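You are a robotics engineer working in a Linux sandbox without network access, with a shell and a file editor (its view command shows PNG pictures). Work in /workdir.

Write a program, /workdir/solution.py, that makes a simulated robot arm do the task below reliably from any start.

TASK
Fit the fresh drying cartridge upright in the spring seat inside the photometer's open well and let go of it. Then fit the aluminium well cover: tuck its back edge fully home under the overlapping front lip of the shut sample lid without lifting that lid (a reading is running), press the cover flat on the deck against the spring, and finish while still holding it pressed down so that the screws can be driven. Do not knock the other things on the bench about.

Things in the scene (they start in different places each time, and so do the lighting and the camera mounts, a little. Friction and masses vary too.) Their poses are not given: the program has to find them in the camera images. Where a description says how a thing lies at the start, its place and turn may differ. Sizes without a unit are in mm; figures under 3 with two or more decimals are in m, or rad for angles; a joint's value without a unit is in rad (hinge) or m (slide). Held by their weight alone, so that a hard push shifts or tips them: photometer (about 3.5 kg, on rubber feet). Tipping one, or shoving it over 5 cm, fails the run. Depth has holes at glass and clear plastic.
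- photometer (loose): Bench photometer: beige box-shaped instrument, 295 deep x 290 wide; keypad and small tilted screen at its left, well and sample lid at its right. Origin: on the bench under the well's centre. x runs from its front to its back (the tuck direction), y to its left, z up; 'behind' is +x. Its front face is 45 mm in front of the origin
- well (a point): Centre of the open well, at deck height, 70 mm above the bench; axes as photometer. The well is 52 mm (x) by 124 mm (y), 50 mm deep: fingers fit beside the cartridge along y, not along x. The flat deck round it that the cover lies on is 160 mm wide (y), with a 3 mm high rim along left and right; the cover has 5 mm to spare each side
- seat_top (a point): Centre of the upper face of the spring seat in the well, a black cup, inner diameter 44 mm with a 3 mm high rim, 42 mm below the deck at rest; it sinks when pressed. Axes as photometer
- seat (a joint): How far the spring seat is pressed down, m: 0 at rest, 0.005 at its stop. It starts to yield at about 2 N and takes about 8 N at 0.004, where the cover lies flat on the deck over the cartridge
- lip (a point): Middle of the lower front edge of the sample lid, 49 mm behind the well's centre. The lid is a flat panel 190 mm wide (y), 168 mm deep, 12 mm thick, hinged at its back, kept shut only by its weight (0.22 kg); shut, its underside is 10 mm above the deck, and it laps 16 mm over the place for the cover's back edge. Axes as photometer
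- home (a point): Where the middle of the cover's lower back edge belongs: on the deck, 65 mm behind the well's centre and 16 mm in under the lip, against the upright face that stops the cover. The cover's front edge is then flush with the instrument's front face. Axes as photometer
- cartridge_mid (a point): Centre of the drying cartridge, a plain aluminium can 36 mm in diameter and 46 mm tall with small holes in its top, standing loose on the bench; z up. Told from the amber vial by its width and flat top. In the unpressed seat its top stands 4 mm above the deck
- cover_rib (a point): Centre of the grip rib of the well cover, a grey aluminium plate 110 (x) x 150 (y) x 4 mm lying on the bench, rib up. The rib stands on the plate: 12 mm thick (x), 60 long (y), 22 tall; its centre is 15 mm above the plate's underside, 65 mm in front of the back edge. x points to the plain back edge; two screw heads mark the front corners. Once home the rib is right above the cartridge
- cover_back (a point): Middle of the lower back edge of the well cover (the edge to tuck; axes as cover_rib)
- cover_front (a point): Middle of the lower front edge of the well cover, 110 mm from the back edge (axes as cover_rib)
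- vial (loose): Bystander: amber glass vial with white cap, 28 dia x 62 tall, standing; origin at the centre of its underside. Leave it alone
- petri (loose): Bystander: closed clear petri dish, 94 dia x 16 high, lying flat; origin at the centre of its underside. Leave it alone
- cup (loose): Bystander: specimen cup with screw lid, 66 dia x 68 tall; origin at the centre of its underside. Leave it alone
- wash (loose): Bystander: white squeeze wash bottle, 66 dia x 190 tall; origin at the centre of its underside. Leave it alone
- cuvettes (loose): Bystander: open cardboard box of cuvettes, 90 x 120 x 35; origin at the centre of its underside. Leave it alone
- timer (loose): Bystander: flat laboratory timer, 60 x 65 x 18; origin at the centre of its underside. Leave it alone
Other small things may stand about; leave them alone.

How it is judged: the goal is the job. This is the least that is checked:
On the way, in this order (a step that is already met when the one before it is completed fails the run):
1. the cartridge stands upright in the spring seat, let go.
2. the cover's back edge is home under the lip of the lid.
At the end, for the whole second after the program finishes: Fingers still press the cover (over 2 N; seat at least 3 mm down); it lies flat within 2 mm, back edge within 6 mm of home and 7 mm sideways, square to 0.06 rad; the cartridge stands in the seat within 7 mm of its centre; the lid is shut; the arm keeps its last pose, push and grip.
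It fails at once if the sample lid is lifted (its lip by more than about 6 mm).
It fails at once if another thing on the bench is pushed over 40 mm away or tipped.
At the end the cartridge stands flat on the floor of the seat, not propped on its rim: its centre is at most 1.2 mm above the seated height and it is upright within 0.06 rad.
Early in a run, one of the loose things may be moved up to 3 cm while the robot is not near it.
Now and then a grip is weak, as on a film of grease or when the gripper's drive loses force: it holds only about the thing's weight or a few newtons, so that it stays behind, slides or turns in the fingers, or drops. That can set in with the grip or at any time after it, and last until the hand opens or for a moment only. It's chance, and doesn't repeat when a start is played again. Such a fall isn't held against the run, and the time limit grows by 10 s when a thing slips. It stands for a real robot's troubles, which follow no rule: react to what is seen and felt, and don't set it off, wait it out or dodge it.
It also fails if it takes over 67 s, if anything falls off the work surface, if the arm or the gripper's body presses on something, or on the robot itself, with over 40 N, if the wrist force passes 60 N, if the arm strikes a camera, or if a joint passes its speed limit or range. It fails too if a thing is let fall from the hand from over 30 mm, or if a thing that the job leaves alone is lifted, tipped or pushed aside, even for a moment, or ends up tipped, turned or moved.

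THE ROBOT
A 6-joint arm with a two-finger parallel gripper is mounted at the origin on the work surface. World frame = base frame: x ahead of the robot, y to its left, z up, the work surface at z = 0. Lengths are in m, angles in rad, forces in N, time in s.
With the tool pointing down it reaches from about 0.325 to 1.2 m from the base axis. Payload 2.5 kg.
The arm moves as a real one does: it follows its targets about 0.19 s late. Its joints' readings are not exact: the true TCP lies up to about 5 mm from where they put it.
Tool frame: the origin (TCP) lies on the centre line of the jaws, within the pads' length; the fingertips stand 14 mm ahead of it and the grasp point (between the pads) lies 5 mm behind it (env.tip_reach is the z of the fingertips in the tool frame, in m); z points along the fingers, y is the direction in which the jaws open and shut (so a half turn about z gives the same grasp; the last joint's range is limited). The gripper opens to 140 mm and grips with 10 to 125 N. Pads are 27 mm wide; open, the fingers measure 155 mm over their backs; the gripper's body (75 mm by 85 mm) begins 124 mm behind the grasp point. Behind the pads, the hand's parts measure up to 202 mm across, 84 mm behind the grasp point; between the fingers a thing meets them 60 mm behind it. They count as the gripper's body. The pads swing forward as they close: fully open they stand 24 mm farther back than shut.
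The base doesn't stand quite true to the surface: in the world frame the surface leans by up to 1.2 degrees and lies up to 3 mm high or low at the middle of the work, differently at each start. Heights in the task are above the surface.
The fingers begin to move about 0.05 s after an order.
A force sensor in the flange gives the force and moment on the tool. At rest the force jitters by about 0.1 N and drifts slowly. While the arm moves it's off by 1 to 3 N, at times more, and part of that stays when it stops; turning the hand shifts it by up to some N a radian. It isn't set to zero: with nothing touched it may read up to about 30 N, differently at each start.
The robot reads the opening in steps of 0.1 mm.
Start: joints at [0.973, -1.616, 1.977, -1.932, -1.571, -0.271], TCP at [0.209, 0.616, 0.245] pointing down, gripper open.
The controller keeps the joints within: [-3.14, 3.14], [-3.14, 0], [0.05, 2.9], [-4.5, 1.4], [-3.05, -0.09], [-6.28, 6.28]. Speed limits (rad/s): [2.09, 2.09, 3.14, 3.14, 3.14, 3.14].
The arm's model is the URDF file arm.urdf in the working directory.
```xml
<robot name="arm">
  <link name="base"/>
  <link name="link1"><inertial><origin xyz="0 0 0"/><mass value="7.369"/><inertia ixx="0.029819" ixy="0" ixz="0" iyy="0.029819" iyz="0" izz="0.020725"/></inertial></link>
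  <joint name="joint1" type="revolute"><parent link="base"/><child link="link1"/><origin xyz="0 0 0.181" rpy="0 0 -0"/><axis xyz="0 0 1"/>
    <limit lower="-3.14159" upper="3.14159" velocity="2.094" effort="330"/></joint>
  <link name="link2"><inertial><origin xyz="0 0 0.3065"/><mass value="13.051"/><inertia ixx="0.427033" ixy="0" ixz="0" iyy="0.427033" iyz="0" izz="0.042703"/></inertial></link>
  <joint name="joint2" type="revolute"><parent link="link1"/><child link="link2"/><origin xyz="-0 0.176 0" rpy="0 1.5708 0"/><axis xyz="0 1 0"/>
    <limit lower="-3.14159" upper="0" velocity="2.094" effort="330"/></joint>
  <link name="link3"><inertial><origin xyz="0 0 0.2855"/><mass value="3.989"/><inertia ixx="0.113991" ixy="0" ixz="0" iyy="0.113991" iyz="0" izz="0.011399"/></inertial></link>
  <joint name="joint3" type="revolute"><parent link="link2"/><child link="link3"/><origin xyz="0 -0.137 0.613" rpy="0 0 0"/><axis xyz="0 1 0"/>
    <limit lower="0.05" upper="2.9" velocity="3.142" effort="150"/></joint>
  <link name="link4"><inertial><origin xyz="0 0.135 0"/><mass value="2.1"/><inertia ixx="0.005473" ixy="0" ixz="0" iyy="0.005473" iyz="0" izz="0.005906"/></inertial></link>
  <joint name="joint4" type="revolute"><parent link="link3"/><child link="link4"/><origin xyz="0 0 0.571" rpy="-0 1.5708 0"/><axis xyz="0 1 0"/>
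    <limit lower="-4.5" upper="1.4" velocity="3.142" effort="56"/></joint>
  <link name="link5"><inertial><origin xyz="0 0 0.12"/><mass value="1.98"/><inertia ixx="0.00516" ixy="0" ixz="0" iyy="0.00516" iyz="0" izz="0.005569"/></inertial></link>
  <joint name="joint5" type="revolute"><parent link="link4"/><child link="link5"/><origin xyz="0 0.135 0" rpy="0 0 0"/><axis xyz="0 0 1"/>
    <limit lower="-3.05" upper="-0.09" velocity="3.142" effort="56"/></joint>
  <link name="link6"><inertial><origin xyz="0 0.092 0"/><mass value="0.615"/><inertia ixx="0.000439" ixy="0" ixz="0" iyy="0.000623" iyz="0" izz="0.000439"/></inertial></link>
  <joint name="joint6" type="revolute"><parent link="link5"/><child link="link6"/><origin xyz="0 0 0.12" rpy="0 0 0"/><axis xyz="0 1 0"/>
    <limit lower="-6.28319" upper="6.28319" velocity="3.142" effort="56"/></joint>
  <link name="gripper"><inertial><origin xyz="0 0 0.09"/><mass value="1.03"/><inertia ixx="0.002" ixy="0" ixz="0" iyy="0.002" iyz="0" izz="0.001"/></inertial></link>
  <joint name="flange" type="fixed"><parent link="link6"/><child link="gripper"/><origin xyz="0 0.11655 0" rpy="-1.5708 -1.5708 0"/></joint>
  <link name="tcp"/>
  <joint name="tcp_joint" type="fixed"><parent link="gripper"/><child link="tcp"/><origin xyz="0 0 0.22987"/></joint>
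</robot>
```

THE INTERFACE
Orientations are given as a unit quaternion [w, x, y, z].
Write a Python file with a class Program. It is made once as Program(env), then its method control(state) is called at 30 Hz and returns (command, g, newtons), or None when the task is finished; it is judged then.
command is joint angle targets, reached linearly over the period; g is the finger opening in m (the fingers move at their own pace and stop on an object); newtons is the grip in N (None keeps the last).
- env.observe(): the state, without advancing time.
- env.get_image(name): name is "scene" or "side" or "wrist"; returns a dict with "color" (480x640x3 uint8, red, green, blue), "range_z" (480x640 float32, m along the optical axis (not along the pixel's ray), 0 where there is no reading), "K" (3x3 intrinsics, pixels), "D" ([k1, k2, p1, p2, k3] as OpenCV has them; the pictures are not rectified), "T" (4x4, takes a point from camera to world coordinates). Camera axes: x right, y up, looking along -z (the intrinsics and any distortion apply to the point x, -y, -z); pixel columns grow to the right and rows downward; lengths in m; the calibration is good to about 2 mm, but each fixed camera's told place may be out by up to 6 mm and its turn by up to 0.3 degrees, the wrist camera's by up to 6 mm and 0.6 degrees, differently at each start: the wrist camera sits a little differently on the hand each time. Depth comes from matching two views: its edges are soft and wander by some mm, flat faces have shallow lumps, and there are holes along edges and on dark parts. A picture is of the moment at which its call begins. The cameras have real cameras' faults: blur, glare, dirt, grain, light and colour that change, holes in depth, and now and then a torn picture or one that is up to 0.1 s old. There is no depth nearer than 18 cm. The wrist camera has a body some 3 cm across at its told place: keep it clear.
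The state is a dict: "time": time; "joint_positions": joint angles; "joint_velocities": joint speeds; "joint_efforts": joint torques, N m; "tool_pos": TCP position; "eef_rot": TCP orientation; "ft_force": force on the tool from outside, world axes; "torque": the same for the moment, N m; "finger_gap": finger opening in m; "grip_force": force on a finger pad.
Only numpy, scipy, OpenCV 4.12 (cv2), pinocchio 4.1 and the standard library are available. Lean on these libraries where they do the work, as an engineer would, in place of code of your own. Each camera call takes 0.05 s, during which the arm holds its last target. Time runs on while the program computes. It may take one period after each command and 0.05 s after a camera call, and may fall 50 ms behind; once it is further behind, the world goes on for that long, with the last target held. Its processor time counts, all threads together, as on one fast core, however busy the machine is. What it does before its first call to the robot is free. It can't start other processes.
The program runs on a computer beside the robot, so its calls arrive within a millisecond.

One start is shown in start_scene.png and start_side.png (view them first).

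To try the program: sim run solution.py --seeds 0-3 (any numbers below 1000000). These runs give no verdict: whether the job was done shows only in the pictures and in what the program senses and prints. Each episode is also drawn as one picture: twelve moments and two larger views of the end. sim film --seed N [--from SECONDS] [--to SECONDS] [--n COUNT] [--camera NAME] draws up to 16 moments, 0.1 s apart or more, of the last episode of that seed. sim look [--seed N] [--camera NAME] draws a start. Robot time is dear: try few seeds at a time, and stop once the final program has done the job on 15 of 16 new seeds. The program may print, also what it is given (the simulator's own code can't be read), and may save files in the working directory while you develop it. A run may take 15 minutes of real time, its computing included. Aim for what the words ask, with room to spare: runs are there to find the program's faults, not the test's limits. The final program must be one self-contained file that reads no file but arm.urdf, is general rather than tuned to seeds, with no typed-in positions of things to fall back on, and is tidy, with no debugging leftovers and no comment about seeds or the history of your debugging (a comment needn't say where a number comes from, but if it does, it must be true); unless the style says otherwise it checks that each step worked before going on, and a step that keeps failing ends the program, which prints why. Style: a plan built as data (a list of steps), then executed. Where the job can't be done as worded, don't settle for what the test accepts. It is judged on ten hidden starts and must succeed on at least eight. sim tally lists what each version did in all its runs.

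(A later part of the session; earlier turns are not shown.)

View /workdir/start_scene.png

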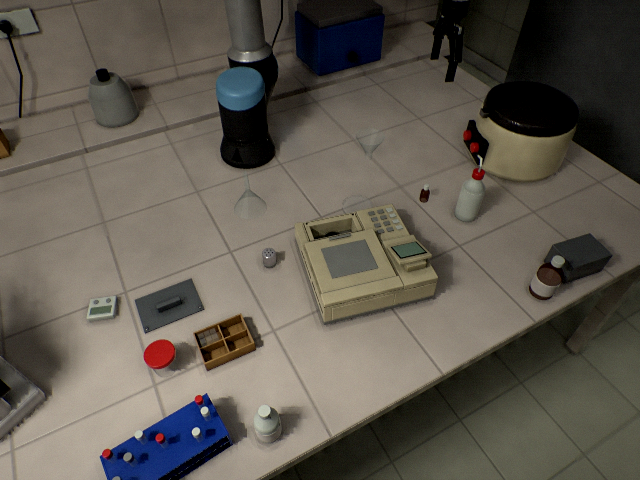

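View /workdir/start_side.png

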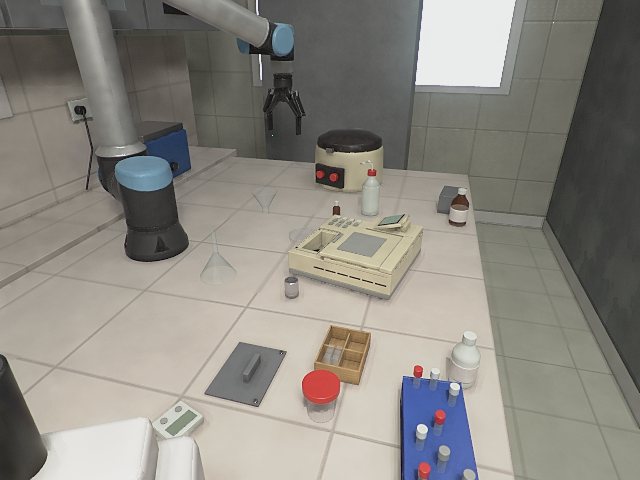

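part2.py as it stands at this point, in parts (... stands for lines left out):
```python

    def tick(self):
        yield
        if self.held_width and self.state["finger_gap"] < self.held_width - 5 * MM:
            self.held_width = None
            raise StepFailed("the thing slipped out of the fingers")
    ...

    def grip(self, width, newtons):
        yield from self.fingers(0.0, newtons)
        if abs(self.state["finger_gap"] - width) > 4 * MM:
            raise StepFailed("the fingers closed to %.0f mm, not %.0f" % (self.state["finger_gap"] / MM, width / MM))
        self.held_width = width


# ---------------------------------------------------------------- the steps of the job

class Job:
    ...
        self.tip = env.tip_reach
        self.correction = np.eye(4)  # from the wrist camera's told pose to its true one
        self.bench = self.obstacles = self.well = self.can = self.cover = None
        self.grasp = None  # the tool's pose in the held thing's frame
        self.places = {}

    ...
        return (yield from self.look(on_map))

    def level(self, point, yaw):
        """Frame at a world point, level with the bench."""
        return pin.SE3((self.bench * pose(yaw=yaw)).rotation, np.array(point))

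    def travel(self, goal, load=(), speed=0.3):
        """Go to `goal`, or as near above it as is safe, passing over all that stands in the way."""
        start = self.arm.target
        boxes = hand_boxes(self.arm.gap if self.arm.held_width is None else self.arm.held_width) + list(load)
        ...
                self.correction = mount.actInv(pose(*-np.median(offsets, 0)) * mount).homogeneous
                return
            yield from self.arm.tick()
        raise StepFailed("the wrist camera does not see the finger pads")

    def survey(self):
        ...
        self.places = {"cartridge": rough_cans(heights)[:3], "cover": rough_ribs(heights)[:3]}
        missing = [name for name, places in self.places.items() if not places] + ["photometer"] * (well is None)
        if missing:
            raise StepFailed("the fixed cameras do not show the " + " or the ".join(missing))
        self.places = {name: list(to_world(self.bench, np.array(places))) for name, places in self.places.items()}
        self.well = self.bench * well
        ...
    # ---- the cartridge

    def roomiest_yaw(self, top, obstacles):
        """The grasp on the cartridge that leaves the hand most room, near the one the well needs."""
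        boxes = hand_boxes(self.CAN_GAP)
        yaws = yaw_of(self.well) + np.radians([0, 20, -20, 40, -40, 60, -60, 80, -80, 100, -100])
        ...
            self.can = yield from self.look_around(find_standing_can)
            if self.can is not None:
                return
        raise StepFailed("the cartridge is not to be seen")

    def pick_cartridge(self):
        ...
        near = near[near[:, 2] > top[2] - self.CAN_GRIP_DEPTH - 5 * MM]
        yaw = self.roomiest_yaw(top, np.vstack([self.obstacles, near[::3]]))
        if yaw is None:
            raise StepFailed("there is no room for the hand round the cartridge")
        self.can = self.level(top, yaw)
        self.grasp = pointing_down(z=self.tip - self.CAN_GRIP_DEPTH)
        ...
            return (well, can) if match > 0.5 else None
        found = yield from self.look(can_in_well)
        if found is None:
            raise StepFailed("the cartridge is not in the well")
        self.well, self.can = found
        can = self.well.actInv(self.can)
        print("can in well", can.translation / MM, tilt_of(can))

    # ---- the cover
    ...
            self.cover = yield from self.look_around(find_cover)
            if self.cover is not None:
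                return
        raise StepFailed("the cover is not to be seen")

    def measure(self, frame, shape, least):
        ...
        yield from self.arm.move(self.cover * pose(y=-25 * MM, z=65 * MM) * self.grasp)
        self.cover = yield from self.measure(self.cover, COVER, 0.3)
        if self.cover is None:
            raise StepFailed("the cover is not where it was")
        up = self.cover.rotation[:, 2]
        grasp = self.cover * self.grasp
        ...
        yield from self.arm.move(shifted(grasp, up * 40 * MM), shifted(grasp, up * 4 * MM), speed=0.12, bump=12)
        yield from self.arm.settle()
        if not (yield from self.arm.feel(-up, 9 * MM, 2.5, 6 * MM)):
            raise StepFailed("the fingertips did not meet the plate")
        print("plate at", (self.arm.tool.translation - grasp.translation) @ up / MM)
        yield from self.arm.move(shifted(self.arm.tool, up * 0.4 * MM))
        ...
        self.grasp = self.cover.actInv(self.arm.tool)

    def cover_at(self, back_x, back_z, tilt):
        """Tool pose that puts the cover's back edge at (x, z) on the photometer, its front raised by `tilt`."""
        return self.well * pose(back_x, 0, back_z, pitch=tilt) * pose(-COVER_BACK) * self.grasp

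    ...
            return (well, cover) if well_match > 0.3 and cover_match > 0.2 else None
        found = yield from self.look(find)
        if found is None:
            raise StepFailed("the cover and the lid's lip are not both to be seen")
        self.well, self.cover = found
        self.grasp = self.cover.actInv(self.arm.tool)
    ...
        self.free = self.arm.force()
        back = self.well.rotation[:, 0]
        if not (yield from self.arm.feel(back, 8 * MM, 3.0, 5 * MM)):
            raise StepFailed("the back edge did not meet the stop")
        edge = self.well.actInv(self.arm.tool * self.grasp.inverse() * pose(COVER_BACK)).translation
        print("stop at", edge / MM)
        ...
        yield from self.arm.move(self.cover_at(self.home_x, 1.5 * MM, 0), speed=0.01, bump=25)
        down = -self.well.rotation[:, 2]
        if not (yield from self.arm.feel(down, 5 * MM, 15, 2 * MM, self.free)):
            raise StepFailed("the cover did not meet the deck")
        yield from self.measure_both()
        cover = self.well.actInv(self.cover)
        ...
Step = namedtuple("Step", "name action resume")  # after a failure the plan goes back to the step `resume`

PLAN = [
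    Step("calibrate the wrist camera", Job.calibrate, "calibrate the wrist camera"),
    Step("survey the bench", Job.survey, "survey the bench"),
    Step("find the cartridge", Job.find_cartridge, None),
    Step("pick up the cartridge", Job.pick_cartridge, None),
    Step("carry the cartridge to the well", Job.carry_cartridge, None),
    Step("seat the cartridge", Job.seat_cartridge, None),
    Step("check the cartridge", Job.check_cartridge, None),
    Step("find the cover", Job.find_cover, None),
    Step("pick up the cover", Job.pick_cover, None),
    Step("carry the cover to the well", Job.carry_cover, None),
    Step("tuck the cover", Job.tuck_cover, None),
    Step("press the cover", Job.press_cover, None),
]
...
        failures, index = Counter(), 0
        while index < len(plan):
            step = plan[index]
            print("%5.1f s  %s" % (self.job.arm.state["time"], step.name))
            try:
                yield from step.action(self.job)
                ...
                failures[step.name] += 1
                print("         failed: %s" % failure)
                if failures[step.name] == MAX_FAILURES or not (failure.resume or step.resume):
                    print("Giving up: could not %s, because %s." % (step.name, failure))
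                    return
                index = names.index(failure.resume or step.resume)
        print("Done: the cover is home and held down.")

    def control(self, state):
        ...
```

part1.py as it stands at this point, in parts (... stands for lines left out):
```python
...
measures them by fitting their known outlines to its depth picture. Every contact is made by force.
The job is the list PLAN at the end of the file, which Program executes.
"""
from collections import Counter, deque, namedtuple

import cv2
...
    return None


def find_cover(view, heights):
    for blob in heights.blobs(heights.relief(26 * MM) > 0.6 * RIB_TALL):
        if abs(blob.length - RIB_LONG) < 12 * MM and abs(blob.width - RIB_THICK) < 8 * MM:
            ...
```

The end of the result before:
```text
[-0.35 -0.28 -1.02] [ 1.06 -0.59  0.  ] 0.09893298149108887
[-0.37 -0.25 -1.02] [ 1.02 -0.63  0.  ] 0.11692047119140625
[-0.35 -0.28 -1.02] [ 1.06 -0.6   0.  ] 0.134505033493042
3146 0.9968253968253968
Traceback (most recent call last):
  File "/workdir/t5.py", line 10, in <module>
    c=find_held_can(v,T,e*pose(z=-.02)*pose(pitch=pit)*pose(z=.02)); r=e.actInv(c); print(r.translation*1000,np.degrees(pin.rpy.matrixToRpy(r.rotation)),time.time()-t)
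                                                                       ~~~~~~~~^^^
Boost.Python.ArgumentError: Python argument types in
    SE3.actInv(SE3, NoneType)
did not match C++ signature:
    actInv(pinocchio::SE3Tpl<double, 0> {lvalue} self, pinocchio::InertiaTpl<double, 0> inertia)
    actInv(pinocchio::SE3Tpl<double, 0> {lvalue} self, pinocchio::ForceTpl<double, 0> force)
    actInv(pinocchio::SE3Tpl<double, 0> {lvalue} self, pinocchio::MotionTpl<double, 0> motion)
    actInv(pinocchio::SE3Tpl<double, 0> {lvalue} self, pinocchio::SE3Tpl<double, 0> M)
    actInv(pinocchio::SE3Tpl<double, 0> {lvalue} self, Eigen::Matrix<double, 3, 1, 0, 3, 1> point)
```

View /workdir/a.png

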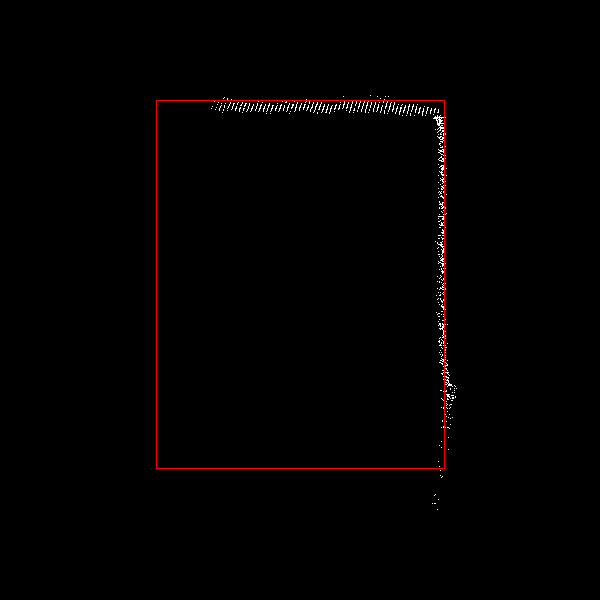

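```bash
cd /workdir; python3 - <<'E'
s=open('part2.py').read()
head=s[:s.index("# ---------------------------------------------------------------- the steps of the job")]
head=head.replace('''        if abs(self.state["finger_gap"] - width) > 4 * MM:
            raise StepFailed("the fingers closed to %.0f mm, not %.0f" % (self.state["finger_gap"] / MM, width / MM))
        self.held_width = width
''','''        gap = self.state["finger_gap"]
        if not -6 * MM < gap - width < 3 * MM:  # the fingers give under load, so the gap reads low
            raise StepFailed("the fingers closed to %.0f mm, not %.0f" % (gap / MM, width / MM))
        self.held_width = width
''').replace("self.held_width - 5 * MM","self.held_width - 8 * MM")
open('part2.py','w').write(head)
s=open('part1.py').read()
s=s.replace('''def find_cover(view, heights):''','''def find_can_in_well(view, well):
    frame, match = fit_shape(view, well * pose(z=SEAT_Z + CAN_HEIGHT), CAN, (8 * MM, 4 * MM))
    if match > 0.5 and tilt_of(well.actInv(frame)) < 0.15:
        return frame
    points = to_local(well, view.cloud())
    points = points[(np.abs(points[:, :2]) < [WELL_X - 3 * MM, WELL_Y - 3 * MM]).all(1)
                    & (np.abs(points[:, 2]) < -SEAT_Z - 8 * MM)]
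    if len(points) < 300:
        return None
    top = np.percentile(points[:, 2], 95)
    middle = pose(*np.median(points[:, :2], 0), top - CAN_RADIUS - 2 * MM)
    turns = [pose(), pose(roll=0.5), pose(roll=-0.5), pose(roll=np.pi / 2), pose(pitch=np.pi / 2)]
    frame, share = fit_can(points, [middle * turn * pose(z=CAN_HEIGHT / 2) for turn in turns])
    return well * frame if share > 0.6 else None


def find_cover(view, heights):''')
open('part1.py','w').write(s)
E
cat > part3.py <<'E'
# ---------------------------------------------------------------- the steps of the job

class Job:
    CAN_GAP, CAN_GRIP_DEPTH, CAN_GRIP = 58 * MM, 26 * MM, 50.0
    RIB_GAP, RIB_GRIP = 36 * MM, 70.0
    SKIM = 1.5 * MM  # height of the cover's back edge over the deck while it is tucked
    ENTRY_TILT, HOME_TILT = np.radians(12), np.radians(6)  # both clear the cartridge and the lip

    def __init__(self, env):
        self.env, self.arm = env, Arm(env)
        self.tip = env.tip_reach
        self.correction = np.eye(4)  # from the wrist camera's told pose to its true one
        self.bench = self.well = self.can = self.cover = None  # frames in the world
        self.grasp = None  # the tool's pose in the held thing's frame
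        self.picked_at = None  # the tool's pose where the held thing was taken from the bench
        self.obstacles = self.nearby = None  # tall points of the whole bench; all points below the hand
        self.places = {}  # where to look for each thing
        self.free_force = self.stop_x = None

    # ---- looking and travelling

    def picture(self, camera="wrist"):
        return View([self.env.get_image(camera) for _ in range(3)], self.correction if camera == "wrist" else np.eye(4))

    def look(self, find, tries=3):
        """What `find` makes of the wrist camera's view at rest; None if it finds nothing."""
        yield from self.arm.settle()
        for _ in range(tries):
            found = find(self.picture())
            yield from self.arm.tick()
            if found is not None:
                return found
        return None

    def look_around(self, find):
        """Look for a thing on a height map of what lies below the hand."""
        def on_map(view):
            points = view.cloud(2)
            self.nearby = points[to_local(self.arm.tool, points)[:, 2] > self.tip + 10 * MM]
            return find(view, HeightMap(self.nearby, self.arm.tool.translation, 0.2, 2 * MM))
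        return (yield from self.look(on_map, 2))

    def level(self, point, yaw):
        """Frame at a world point, level with the bench."""
        return pin.SE3((self.bench * pose(yaw=yaw)).rotation, np.array(point))

    def travel(self, goal, load=(), speed=0.3):
        """Go to `goal`, or as near above it as is safe, passing over all that stands in the way."""
        start = self.arm.target
        boxes = hand_boxes(self.arm.held_width or self.arm.gap) + list(load)
        safe = []
        for share in np.linspace(0, 1, 15):
            way = self.level(start.translation + share * (goal.translation - start.translation),
                             yaw_of(start) + share * wrap(yaw_of(goal) - yaw_of(start))) * pointing_down()
            safe.append(way.translation[2] + lift_needed(way, boxes, self.obstacles, 30 * MM) + 15 * MM)
        top = max(start.translation[2], goal.translation[2], *safe)
        yield from self.arm.move(shifted(start, UP * (top - start.translation[2])),
                                 shifted(goal, UP * (top - goal.translation[2])),
                                 shifted(goal, UP * max(0, safe[-1] - goal.translation[2])), speed=speed, bump=25)

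    def let_go_and_rise(self, gap):
        yield from self.arm.fingers(gap)
        yield from self.arm.move(shifted(self.arm.target, UP * 60 * MM), speed=0.2)

    def set_down(self, load, gap):
        """Put what is held back where it was taken from, by feel."""
        yield from self.travel(shifted(self.picked_at, UP * 60 * MM), load, speed=0.2)
        yield from self.arm.move(shifted(self.picked_at, UP * 35 * MM), speed=0.15, bump=15)
        yield from self.arm.settle()
        yield from self.arm.feel(-UP, 35 * MM, 3.0, 15 * MM)
        yield from self.let_go_and_rise(gap)

    def search_again(self, name):
        """After a loss, look below the hand first and then where the fixed cameras suggest."""
        below = self.arm.tool.translation.copy()
        below[2] = min(below[2] - 60 * MM, self.bench.translation[2] + DECK_HEIGHT)
        self.places[name].insert(0, below)

    # ---- getting ready

    def calibrate(self):
        offsets = []
        for _ in range(6):
            image = self.env.get_image("wrist")
            offset = pad_offset(View([image]), self.arm.tool, self.tip)
            if offset is not None and np.abs(offset).max() < 12 * MM:
                offsets.append(offset)
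            if len(offsets) == 3:
                mount = self.arm.tool.actInv(pin.SE3(image["T"]))
                self.correction = mount.actInv(pose(*-np.median(offsets, 0)) * mount).homogeneous
                return
            yield from self.arm.tick()
        raise StepFailed("the wrist camera does not see the finger pads")

    def survey(self):
        self.bench, heights = survey_map([self.picture("scene"), self.picture("side")])
        yield from self.arm.tick()
        well = rough_photometer(heights)
        self.places = {"cartridge": rough_cans(heights)[:3], "cover": rough_ribs(heights)[:3]}
        missing = [name for name, places in self.places.items() if not places] + ["photometer"] * (well is None)
        if missing:
            raise StepFailed("the fixed cameras do not show the " + " or the ".join(missing))
        self.places = {name: list(to_world(self.bench, np.array(places))) for name, places in self.places.items()}
        self.well = self.bench * well
        self.obstacles = to_world(self.bench, heights.above(CAN_HEIGHT + 10 * MM))

    # ---- the cartridge

    def can_load(self):
        return [(-CAN_RADIUS, CAN_RADIUS, CAN_RADIUS, self.tip + CAN_HEIGHT - self.CAN_GRIP_DEPTH)]

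    def over_well(self, point, margin=0.0):
        return (np.abs(to_local(self.well, point)[:2]) < np.array([WELL_X, WELL_Y]) + margin).all()

    def roomiest_yaw(self, top, obstacles):
        """The grasp on the cartridge that leaves the hand most room, near the one the well needs."""
        boxes = hand_boxes(self.CAN_GAP)
        yaws = yaw_of(self.well) + np.radians([0, 20, -20, 40, -40, 60, -60, 80, -80, 100, -100])
        for margin in np.array([40, 30, 20, 12, 6, 3]) * MM:
            for yaw in yaws:
                tool = self.level(top, yaw) * pointing_down(z=self.tip - self.CAN_GRIP_DEPTH)
                if lift_needed(tool, boxes, obstacles, margin) < -3 * MM:
                    return yaw
        return None

    def find_cartridge(self):
        self.arm.gap = self.CAN_GAP
        for place in self.places["cartridge"]:
            yaw = self.roomiest_yaw(place, self.obstacles)
            yaw = yaw_of(self.well) if yaw is None else yaw
            yield from self.travel(self.level(place, yaw) * pointing_down(-40 * MM, z=75 * MM))
            self.can = yield from self.look_around(find_standing_can)
            if self.can is not None:
                return
        raise StepFailed("the cartridge is not to be seen")

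    def pick_cartridge(self):
        top = self.can.translation
        if self.over_well(top):
            yaw = yaw_of(self.well)
        else:
            near = self.nearby[np.linalg.norm(self.nearby[:, :2] - top[:2], axis=1) > CAN_RADIUS + 25 * MM]
            near = near[near[:, 2] > top[2] - self.CAN_GRIP_DEPTH - 5 * MM]
            yaw = self.roomiest_yaw(top, np.vstack([self.obstacles, near[::3]]))
            if yaw is None:
                raise StepFailed("there is no room for the hand round the cartridge")
        self.grasp = pointing_down(z=self.tip - self.CAN_GRIP_DEPTH)
        grasp = self.level(top, yaw) * self.grasp
        self.picked_at = self.picked_at or grasp
        yield from self.arm.move(shifted(grasp, UP * (self.CAN_GRIP_DEPTH + 25 * MM)), grasp, speed=0.15, bump=12)
        yield from self.arm.settle()
        yield from self.arm.grip(2 * CAN_RADIUS, self.CAN_GRIP)

    def carry_cartridge(self):
        hover = self.well * pose(z=CAN_HEIGHT + 40 * MM) * self.grasp
        yield from self.travel(hover, self.can_load(), speed=0.2)

        def find(view):
            found = find_well(view, self.well), find_held_can(view, self.arm.tool, self.arm.tool * self.grasp.inverse())
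            return None if any(frame is None for frame in found) else found
        found = yield from self.look(find)
        if found is None:
            raise StepFailed("the well and the held cartridge are not both to be seen")
        self.well, can = found
        # Between flat pads the cartridge can only slide, and turn about the jaws' axis.
        middle = self.arm.tool.actInv(can * pose(z=-CAN_HEIGHT / 2))
        pitch = np.arctan2(-middle.rotation[0, 2], -middle.rotation[2, 2])
        self.grasp = (pose(*middle.translation, pitch=pitch) * pointing_down() * pose(z=CAN_HEIGHT / 2)).inverse()
        print("  in hand", middle.translation / MM, pitch)
        if abs(pitch) > 0.3 or abs(middle.translation[0]) > 10 * MM:
            raise StepFailed("the cartridge has turned in the fingers")

    def seat_cartridge(self):
        up = self.well.rotation[:, 2]
        seated = self.well * pose(z=SEAT_Z + CAN_HEIGHT) * self.grasp
        yield from self.arm.move(shifted(seated, up * (30 * MM - SEAT_Z)), shifted(seated, up * 6 * MM), speed=0.1, bump=10)
        yield from self.arm.settle()
        yield from self.arm.feel(-up, 9 * MM, 2.5, 8 * MM)
        print("  seat at", (self.arm.tool.translation - seated.translation) @ up / MM)
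        yield from self.arm.move(shifted(self.arm.tool, up * 0.5 * MM))
        yield from self.let_go_and_rise(self.CAN_GAP)

    def check_cartridge(self):
        yield from self.arm.move(self.well * pointing_down(-45 * MM, z=70 * MM), speed=0.2, bump=25)

        def find(view):
            well = find_well(view, self.well)
            can = well and find_can_in_well(view, well)
            return can and (well, can)
        found = yield from self.look(find, 2)
        if found is None:
            raise StepFailed("the cartridge is not in the well", "find the cartridge")
        self.well, self.can = found
        can = self.well.actInv(self.can)
        print("  can in well", can.translation / MM, tilt_of(can))
        if (np.linalg.norm(can.translation[:2]) > 5.5 * MM or tilt_of(can) > 0.05
                or abs(can.translation[2] - SEAT_Z - CAN_HEIGHT) > 1.1 * MM):
            raise StepFailed("the cartridge does not stand flat in the seat", "pick up the cartridge")

    def recover_cartridge(self):
        if self.arm.held_width:
            yield from self.set_down(self.can_load(), self.CAN_GAP)
        else:
            yield from self.let_go_and_rise(self.CAN_GAP)
        self.search_again("cartridge")
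        if self.over_well(self.arm.tool.translation, 40 * MM):
            return "check the cartridge"

    # ---- the cover

    def cover_load(self):
        return [(-COVER_Y, COVER_Y, COVER_BACK, self.tip + PLATE)]

    def cover_at(self, back_x, back_z, tilt):
        """Tool pose that puts the cover's back edge at (x, z) on the photometer, its front raised by `tilt`."""
        return self.well * pose(back_x, 0, back_z, pitch=tilt) * pose(-COVER_BACK) * self.grasp

    def back_edge(self):
        """Pose of the held cover's back edge on the photometer."""
        return self.well.actInv(self.arm.tool * self.grasp.inverse() * pose(COVER_BACK))

    def measure_cover_and_lid(self):
        def find(view):
            well, well_match = fit_shape(view, self.well, COVERED_PHOTOMETER, (7 * MM, 4 * MM, 4 * MM))
            if well_match < 0.25:
                return None
            for slide, roll in product((0, -12 * MM), (0, 0.2, -0.2, 0.4, -0.4)):
                start = self.arm.tool * self.grasp.inverse() * pose(z=slide, roll=roll)
                cover, cover_match = fit_shape(view, start, COVER)
                if cover_match > 0.18:
                    print("  both %.2f %.2f" % (well_match, cover_match), self.well.actInv(well).translation / MM, pin.rpy.matrixToRpy(self.well.actInv(well).rotation), "in hand", (self.grasp * self.arm.tool.actInv(cover)).translation / MM, pin.rpy.matrixToRpy((self.grasp * self.arm.tool.actInv(cover)).rotation))
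                    return well, cover
            return None
        found = yield from self.look(find)
        if found is None:
            raise StepFailed("the cover and the lid's lip are not both to be seen")
        self.well, self.cover = found
        self.grasp = self.cover.actInv(self.arm.tool)

    def find_cover(self):
        self.arm.gap = self.RIB_GAP
        for place in self.places["cover"]:
            yield from self.travel(self.level(place, yaw_of(self.arm.target)) * pointing_down(-60 * MM, z=130 * MM))
            self.cover = yield from self.look_around(find_cover)
            if self.cover is not None:
                return
        raise StepFailed("the cover is not to be seen")

    def pick_cover(self):
        self.grasp = pointing_down(z=PLATE + self.tip, yaw=np.pi / 2)
        yield from self.travel(self.cover * pose(y=-25 * MM, z=65 * MM) * self.grasp)

        def find(view):
            cover, match = fit_shape(view, self.cover, COVER)
            return cover if match > 0.3 else None
        cover = yield from self.look(find)
        if cover is None:
            raise StepFailed("the cover is not where it was")
        up = cover.rotation[:, 2]
        grasp = cover * self.grasp
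        self.arm.gap = RIB_THICK + 12 * MM
        yield from self.arm.move(shifted(grasp, up * 40 * MM), shifted(grasp, up * 4 * MM), speed=0.12, bump=12)
        yield from self.arm.settle()
        # With the fingertips on the plate, the final press does not depend on friction.
        if not (yield from self.arm.feel(-up, 9 * MM, 2.5, 5 * MM)):
            raise StepFailed("the fingertips did not meet the plate")
        print("  plate at", (self.arm.tool.translation - grasp.translation) @ up / MM)
        yield from self.arm.move(shifted(self.arm.tool, up * 0.4 * MM))
        yield from self.arm.grip(RIB_THICK, self.RIB_GRIP)
        self.picked_at = self.arm.tool
        self.grasp = cover.actInv(self.arm.tool)

    def carry_cover(self):
        yield from self.travel(self.cover_at(32 * MM, 40 * MM, 0), self.cover_load(), speed=0.2)
        yield from self.measure_cover_and_lid()

    def tuck_cover(self):
        yield from self.arm.move(self.cover_at(38 * MM, 6 * MM, self.ENTRY_TILT), speed=0.1, bump=10)
        yield from self.measure_cover_and_lid()
        yield from self.arm.move(self.cover_at(41 * MM, self.SKIM, self.ENTRY_TILT),
                                 self.cover_at(HOME_X - 4 * MM, self.SKIM, self.HOME_TILT), speed=0.03, bump=7)
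        yield from self.arm.settle()
        self.free_force = self.arm.force()
        if not (yield from self.arm.feel(self.well.rotation[:, 0], 8 * MM, 2.5, 4 * MM)):
            raise StepFailed("the back edge did not meet the stop")
        self.stop_x = self.back_edge().translation[0]
        print("  stop at", self.stop_x / MM)
        if self.stop_x < HOME_X - 2.5 * MM:
            raise StepFailed("the back edge stuck short of the stop")

    def press_cover(self):
        home_x = self.stop_x - 0.3 * MM
        yield from self.arm.move(self.cover_at(home_x, self.SKIM, self.HOME_TILT))
        yield from self.arm.move(self.cover_at(home_x, self.SKIM, 0), speed=0.01, bump=25)
        if not (yield from self.arm.feel(-self.well.rotation[:, 2], 6 * MM, 13, 1.5 * MM, self.free_force)):
            raise StepFailed("the cover did not meet the deck")

    def check_cover(self):
        yield from self.measure_cover_and_lid()
        edge = self.back_edge()
        corners = to_world(edge, np.array([(x, y, 0) for x in (0, COVER_FRONT - COVER_BACK) for y in (COVER_Y, -COVER_Y)]))
        push = (self.arm.force() - self.free_force) @ self.well.rotation[:, 2]
        print("  final", edge.translation / MM, yaw_of(edge), corners[:, 2] / MM, (self.arm.force() - self.free_force) @ self.well.rotation)
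        if abs(edge.translation[0] - HOME_X) > 3.5 * MM or abs(edge.translation[1]) > 5.5 * MM or abs(yaw_of(edge)) > 0.04:
            raise StepFailed("the cover is not home")
        if corners[:, 2].mean() > 1.2 * MM or corners[:, 2].max() > 2.5 * MM or push < 10:
            raise StepFailed("the cover is not pressed flat")

    def recover_cover(self):
        yield from self.let_go_and_rise(self.RIB_GAP)
        self.search_again("cover")


# ---------------------------------------------------------------- the plan

# When a step fails, its `recovery` is run and the plan goes on from the step `resume`,
# unless the failure or the recovery names a better one.
Step = namedtuple("Step", "name action recovery resume")

PLAN = [
    Step("calibrate the wrist camera", Job.calibrate, None, "calibrate the wrist camera"),
    Step("survey the bench", Job.survey, None, "survey the bench"),
    Step("find the cartridge", Job.find_cartridge, None, "find the cartridge"),
    Step("pick up the cartridge", Job.pick_cartridge, Job.recover_cartridge, "find the cartridge"),
    Step("carry the cartridge", Job.carry_cartridge, Job.recover_cartridge, "find the cartridge"),
    Step("seat the cartridge", Job.seat_cartridge, Job.recover_cartridge, "find the cartridge"),
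    Step("check the cartridge", Job.check_cartridge, None, "check the cartridge"),
    Step("find the cover", Job.find_cover, None, "find the cover"),
    Step("pick up the cover", Job.pick_cover, Job.recover_cover, "find the cover"),
    Step("carry the cover", Job.carry_cover, Job.recover_cover, "find the cover"),
    Step("tuck the cover", Job.tuck_cover, Job.recover_cover, "find the cover"),
    Step("press the cover", Job.press_cover, Job.recover_cover, "find the cover"),
    Step("check the cover", Job.check_cover, Job.recover_cover, "find the cover"),
]
MAX_FAILURES = 3


class Program:
    def __init__(self, env):
        cv2.setNumThreads(1)
        self.job = Job(env)
        self.periods = self.execute(PLAN)

    def execute(self, plan):
        names = [step.name for step in plan]
        failures, index = Counter(), 0
        while index < len(plan):
            step = plan[index]
            print("%5.1f s  %s" % (self.job.arm.state["time"], step.name))
            try:
                yield from step.action(self.job)
                index += 1
                continue
            except StepFailed as failure:
                reason, resume = str(failure), failure.resume or step.resume
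            while True:
                failures[step.name] += 1
                print("%5.1f s    failed: %s" % (self.job.arm.state["time"], reason))
                if failures[step.name] >= MAX_FAILURES:
                    print("Giving up: could not %s, because %s." % (step.name, reason))
                    return
                try:
                    if step.recovery:
                        resume = (yield from step.recovery(self.job)) or resume
                    break
                except StepFailed as failure:
                    reason = str(failure)
            index = names.index(resume)
        print("Done: the cover is home and held down.")

    def control(self, state):
        arm = self.job.arm
        arm.sense(state)
        try:
            next(self.periods)
        except StopIteration:
            return None
        return arm.joints, arm.gap, arm.newtons
E
sed -i 's/^from collections import Counter, deque, namedtuple/&\nfrom itertools import product/' part1.py
cat part1.py part2.py part3.py devtail.py > dev.py; time sim run dev.py --seeds 1-6 | grep -v -E '^ +[0-9.]+ s  (calib|survey)'
```

```text
seed 1: ran (2.74 s, 0.23 s of it while the program computed)
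  peaks (forces smoothed over 0.04 s; joint_speed as a share of its limit): {'wrist_N': 0.03, 'joint_speed': 0.0}
  printed:
      0.7 s    failed: the fixed cameras do not show the photometer
      1.0 s    failed: the fixed cameras do not show the photometer
      1.4 s    failed: the fixed cameras do not show the photometer
    Giving up: could not survey the bench, because the fixed cameras do not show the photometer.
    t_end 1.4 data/run_074101_6161.pkl
seed 2: stopped at 32.92 s: the program stopped with an error, or used up its computing time (32.92 s, 0.16 s of it while the program computed)
  peaks (forces smoothed over 0.04 s; joint_speed as a share of its limit): {'wrist_N': 15.59, 'joint_speed': 0.83}
  printed:
    Traceback (most recent call last):
      File "/workdir/dev.py", line 993, in control
        _pk.dump(dict(images=s.e.images,log=s.log,corr=j.correction,well=None if j.well is None else j.well.homogeneous),open(n,'wb'))
        ~~~~~~~~^^^^^^^^^^^^^^^^^^^^^^^^^^^^^^^^^^^^^^^^^^^^^^^^^^^^^^^^^^^^^^^^^^^^^^^^^^^^^^^^^^^^^^^^^^^^^^^^^^^^^^^^^^^^^^^^^^^^^^
    OSError: [Errno 27] File too large
      0.7 s  find the cartridge
      4.5 s  pick up the cartridge
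      6.3 s  carry the cartridge
      in hand [-0.404  0.7   11.531] -0.002403898884531703
      8.7 s  seat the cartridge
      seat at 0.04450431098875213
     12.6 s  check the cartridge
      can in well [1.143 0.651 3.912] 0.00860548796274594
     13.8 s  find the cover
     16.1 s  pick up the cover
      plate at 0.37202939799945306
     21.7 s  carry the cover
      both 0.66 0.41 [-1.793  1.352 -0.185] [ 0.003 -0.008  0.001] in hand [-0.791  0.196 -4.65 ] [-0.    -0.001 -0.009]
     25.6 s  tuck the cover
      both 0.60 0.41 [ 0.901 -1.215 -0.485] [ 0.003 -0.004  0.002] in hand [0.727 0.233 0.023] [-0.001  0.001 -0.   ]
      stop at 65.7352212766243
     29.7 s  press the cover
     32.1 s  check the cover
      both 0.41 0.34 [ 0.597 -0.361  0.609] [-0.005  0.007 -0.001] in hand [-0.974  0.649  0.007] [-0.003  0.013  0.005]
      final [64.312  1.443 -0.363] 0.006440190845989559 [-0.264 -0.462  0.255  0.057] [-5.535  0.321 16.414]
    Done: the cover is home and held down.
    t_end 32.9 data/run_074152_6460.pkl
seed 3: stopped at 30.32 s: the program stopped with an error, or used up its computing time (30.32 s, 0.11 s of it while the program computed)
  peaks (forces smoothed over 0.04 s; joint_speed as a share of its limit): {'wrist_N': 15.92, 'joint_speed': 0.62}
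  printed:
    Traceback (most recent call last):
      File "/workdir/dev.py", line 993, in control
        _pk.dump(dict(images=s.e.images,log=s.log,corr=j.correction,well=None if j.well is None else j.well.homogeneous),open(n,'wb'))
        ~~~~~~~~^^^^^^^^^^^^^^^^^^^^^^^^^^^^^^^^^^^^^^^^^^^^^^^^^^^^^^^^^^^^^^^^^^^^^^^^^^^^^^^^^^^^^^^^^^^^^^^^^^^^^^^^^^^^^^^^^^^^^^
    OSError: [Errno 27] File too large
      0.7 s  find the cartridge
      3.3 s  pick up the cartridge
      5.2 s  carry the cartridge
      in hand [-0.227 -0.343 11.265] 4.41388117977175e-05
      7.9 s  seat the cartridge
      seat at -0.44119819676923233
     11.7 s  check the cartridge
      can in well [0.824 1.423 3.909] 0.00911351558021131
     12.9 s  find the cover
     15.0 s  pick up the cover
      plate at 1.6733627425384352
     19.6 s  carry the cover
      both 0.62 0.41 [-1.044 -1.191 -0.171] [-0.008 -0.002  0.004] in hand [-0.52   0.538  0.054] [0.002 0.001 0.002]
     23.1 s  tuck the cover
      both 0.52 0.41 [-0.411  0.234 -0.46 ] [ 0.001 -0.007  0.001] in hand [ 0.577  0.219 -0.046] [-0.001  0.001  0.001]
      stop at 65.92136441753898
     27.3 s  press the cover
     29.5 s  check the cover
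      both 0.40 0.24 [ 0.872 -0.426  0.822] [-0.006  0.008 -0.003] in hand [-1.264  0.703  0.016] [-0.002  0.013 -0.006]
      final [63.979  0.764 -0.344] -0.0035439211856877957 [-0.128 -0.56   0.342 -0.089] [-3.819  3.034 16.725]
    Done: the cover is home and held down.
    t_end 30.3 data/run_074150_1394.pkl
seed 4: stopped at 32.57 s: the program stopped with an error, or used up its computing time (32.57 s, 0.15 s of it while the program computed)
  peaks (forces smoothed over 0.04 s; joint_speed as a share of its limit): {'wrist_N': 20.64, 'joint_speed': 0.78}
  printed:
    Traceback (most recent call last):
      File "/workdir/dev.py", line 993, in control
        _pk.dump(dict(images=s.e.images,log=s.log,corr=j.correction,well=None if j.well is None else j.well.homogeneous),open(n,'wb'))
        ~~~~~~~~^^^^^^^^^^^^^^^^^^^^^^^^^^^^^^^^^^^^^^^^^^^^^^^^^^^^^^^^^^^^^^^^^^^^^^^^^^^^^^^^^^^^^^^^^^^^^^^^^^^^^^^^^^^^^^^^^^^^^^
    OSError: [Errno 27] File too large
      0.7 s  find the cartridge
      4.7 s  pick up the cartridge
      6.5 s  carry the cartridge
      in hand [-0.007  0.267 10.973] 0.011206255555315998
      8.8 s  seat the cartridge
      seat at 0.03654930565901512
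     12.6 s  check the cartridge
      can in well [0.716 1.376 3.848] 0.008064202065395076
     13.8 s  find the cover
     15.9 s  pick up the cover
      plate at 1.2788547495020801
     21.4 s  carry the cover
      both 0.62 0.40 [-0.345 -1.048  0.019] [-0.006 -0.004  0.007] in hand [-0.703  0.215 -3.97 ] [ 0.003  0.005 -0.002]
     25.0 s  tuck the cover
      both 0.57 0.41 [-0.725  0.08   0.057] [ 0.002 -0.001 -0.001] in hand [ 0.714  0.3   -0.023] [-0.     0.001  0.001]
      stop at 65.42067038201772
     29.0 s  press the cover
     31.8 s  check the cover
      both 0.43 0.33 [ 0.799 -0.755  0.273] [-0.007  0.002  0.001] in hand [-1.683  0.845 -0.008] [-0.002  0.01  -0.   ]
      final [63.154  1.459 -0.578] -0.0009970803019964728 [-0.277 -0.879  0.394 -0.208] [-8.305  0.734 19.609]
    Done: the cover is home and held down.
    t_end 32.6 data/run_074153_8249.pkl
seed 5: stopped at 34.41 s: the program stopped with an error, or used up its computing time (34.41 s, 0.09 s of it while the program computed)
  peaks (forces smoothed over 0.04 s; joint_speed as a share of its limit): {'wrist_N': 17.14, 'joint_speed': 0.69}
  printed:
    Traceback (most recent call last):
      File "/workdir/dev.py", line 993, in control
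        _pk.dump(dict(images=s.e.images,log=s.log,corr=j.correction,well=None if j.well is None else j.well.homogeneous),open(n,'wb'))
        ~~~~~~~~^^^^^^^^^^^^^^^^^^^^^^^^^^^^^^^^^^^^^^^^^^^^^^^^^^^^^^^^^^^^^^^^^^^^^^^^^^^^^^^^^^^^^^^^^^^^^^^^^^^^^^^^^^^^^^^^^^^^^^
    OSError: [Errno 27] File too large
      0.6 s  find the cartridge
      4.6 s  pick up the cartridge
      6.5 s  carry the cartridge
      in hand [-0.506  0.153 11.153] -0.0025544233457741395
      9.1 s  seat the cartridge
      seat at -0.43834644033718756
     13.2 s  check the cartridge
      can in well [1.396 0.894 3.877] 0.006654492884810814
     14.4 s  find the cover
     16.9 s  pick up the cover
      plate at 0.10711712438260688
     23.3 s  carry the cover
      both 0.61 0.40 [-0.09  -0.939 -0.161] [-0.    -0.006  0.007] in hand [-0.184 -0.97   0.016] [ 0.001  0.002 -0.005]
     27.1 s  tuck the cover
      both 0.52 0.40 [-0.461  0.026 -0.481] [-0.004 -0.007  0.   ] in hand [ 0.668  0.274 -0.028] [-0.001  0.001  0.001]
      stop at 65.95815951218103
     31.4 s  press the cover
     33.6 s  check the cover
      both 0.39 0.27 [-0.144  0.678  0.7  ] [-0.003  0.007 -0.011] in hand [-1.883  0.919  0.037] [ 0.002  0.015 -0.008]
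      final [64.331  0.493 -0.462] 0.0036501762433392626 [-0.068 -0.857  0.713 -0.076] [-5.914 -1.187 16.966]
    Done: the cover is home and held down.
    t_end 34.4 data/run_074213_7117.pkl
seed 6: stopped at 62.43 s: the program stopped with an error, or used up its computing time (62.43 s, 0.55 s of it while the program computed)
  peaks (forces smoothed over 0.04 s; joint_speed as a share of its limit): {'wrist_N': 17.34, 'joint_speed': 0.48}
  printed:
    Traceback (most recent call last):
      File "/workdir/dev.py", line 993, in control
        _pk.dump(dict(images=s.e.images,log=s.log,corr=j.correction,well=None if j.well is None else j.well.homogeneous),open(n,'wb'))
        ~~~~~~~~^^^^^^^^^^^^^^^^^^^^^^^^^^^^^^^^^^^^^^^^^^^^^^^^^^^^^^^^^^^^^^^^^^^^^^^^^^^^^^^^^^^^^^^^^^^^^^^^^^^^^^^^^^^^^^^^^^^^^^
    OSError: [Errno 27] File too large
      0.6 s  find the cartridge
      2.9 s  pick up the cartridge
      4.8 s  carry the cartridge
      in hand [-0.451  0.399 11.612] -0.004225972950417821
      8.3 s  seat the cartridge
      seat at -0.7053070304042415
     12.1 s  check the cartridge
      can in well [1.179 1.868 3.947] 0.0007157951435320809
     13.3 s  find the cover
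     15.2 s  pick up the cover
      plate at -0.7808776471689468
     20.3 s  carry the cover
      both 0.62 0.40 [-1.279 -1.338 -0.454] [-0.006 -0.006  0.004] in hand [-0.425  0.486 -0.029] [-0.     0.001 -0.004]
     22.8 s  tuck the cover
      both 0.46 0.41 [ 0.042  0.159 -0.488] [-0.001 -0.007  0.001] in hand [ 0.941  0.028 -0.046] [-0.001  0.001  0.006]
      stop at 65.95308333151578
     27.0 s  press the cover
     29.0 s  check the cover
     30.4 s    failed: the cover and the lid's lip are not both to be seen
     31.4 s  find the cover
     32.9 s  pick up the cover
      plate at -2.433503219241266
     37.8 s  carry the cover
      both 0.62 0.40 [-0.175 -0.521  0.594] [ 0.     0.008 -0.002] in hand [-0.736 -0.061 -1.903] [-0.     0.002 -0.005]
     39.1 s  tuck the cover
      both 0.49 0.41 [ 0.222  0.331 -0.392] [-0.    -0.006  0.003] in hand [ 0.692  0.088 -0.079] [-0.     0.     0.003]
      stop at 65.64920074710675
     43.2 s  press the cover
     45.5 s  check the cover
     46.9 s    failed: the cover and the lid's lip are not both to be seen
     47.9 s  find the cover
     49.4 s  pick up the cover
      plate at -1.9725754364598096
     54.1 s  carry the cover
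      both 0.62 0.40 [-0.051 -0.352  0.274] [ 0.001  0.005 -0.   ] in hand [-0.879  0.028 -1.598] [ 0.001  0.001 -0.008]
     55.5 s  tuck the cover
      both 0.46 0.41 [-0.021  0.47  -0.34 ] [-0.    -0.006  0.   ] in hand [ 0.625  0.235 -0.058] [-0.001  0.     0.001]
      stop at 65.33660490902544
     59.5 s  press the cover
     61.6 s  check the cover
      both 0.40 0.22 [ 0.259 -0.446  0.834] [-0.004  0.01  -0.003] in hand [-0.746  0.552 -0.005] [-0.002  0.013 -0.001]
      final [64.397  1.008 -0.156] 0.0018202169665064711 [ 0.028 -0.341  0.274 -0.095] [-5.052  3.144 16.47 ]
    Done: the cover is home and held down.
    t_end 62.4 data/run_074412_1360.pkl
seed 1 drawn, picture: /workdir/pics/film_12_1.png
seed 2 drawn, picture: /workdir/pics/film_12_2.png
seed 3 drawn, picture: /workdir/pics/film_12_3.png
seed 4 drawn, picture: /workdir/pics/film_12_4.png
seed 5 drawn, picture: /workdir/pics/film_12_5.png
seed 6 drawn, picture: /workdir/pics/film_12_6.png
6 run

real	3m36.842s
user	0m0.033s
sys	0m0.017s
```

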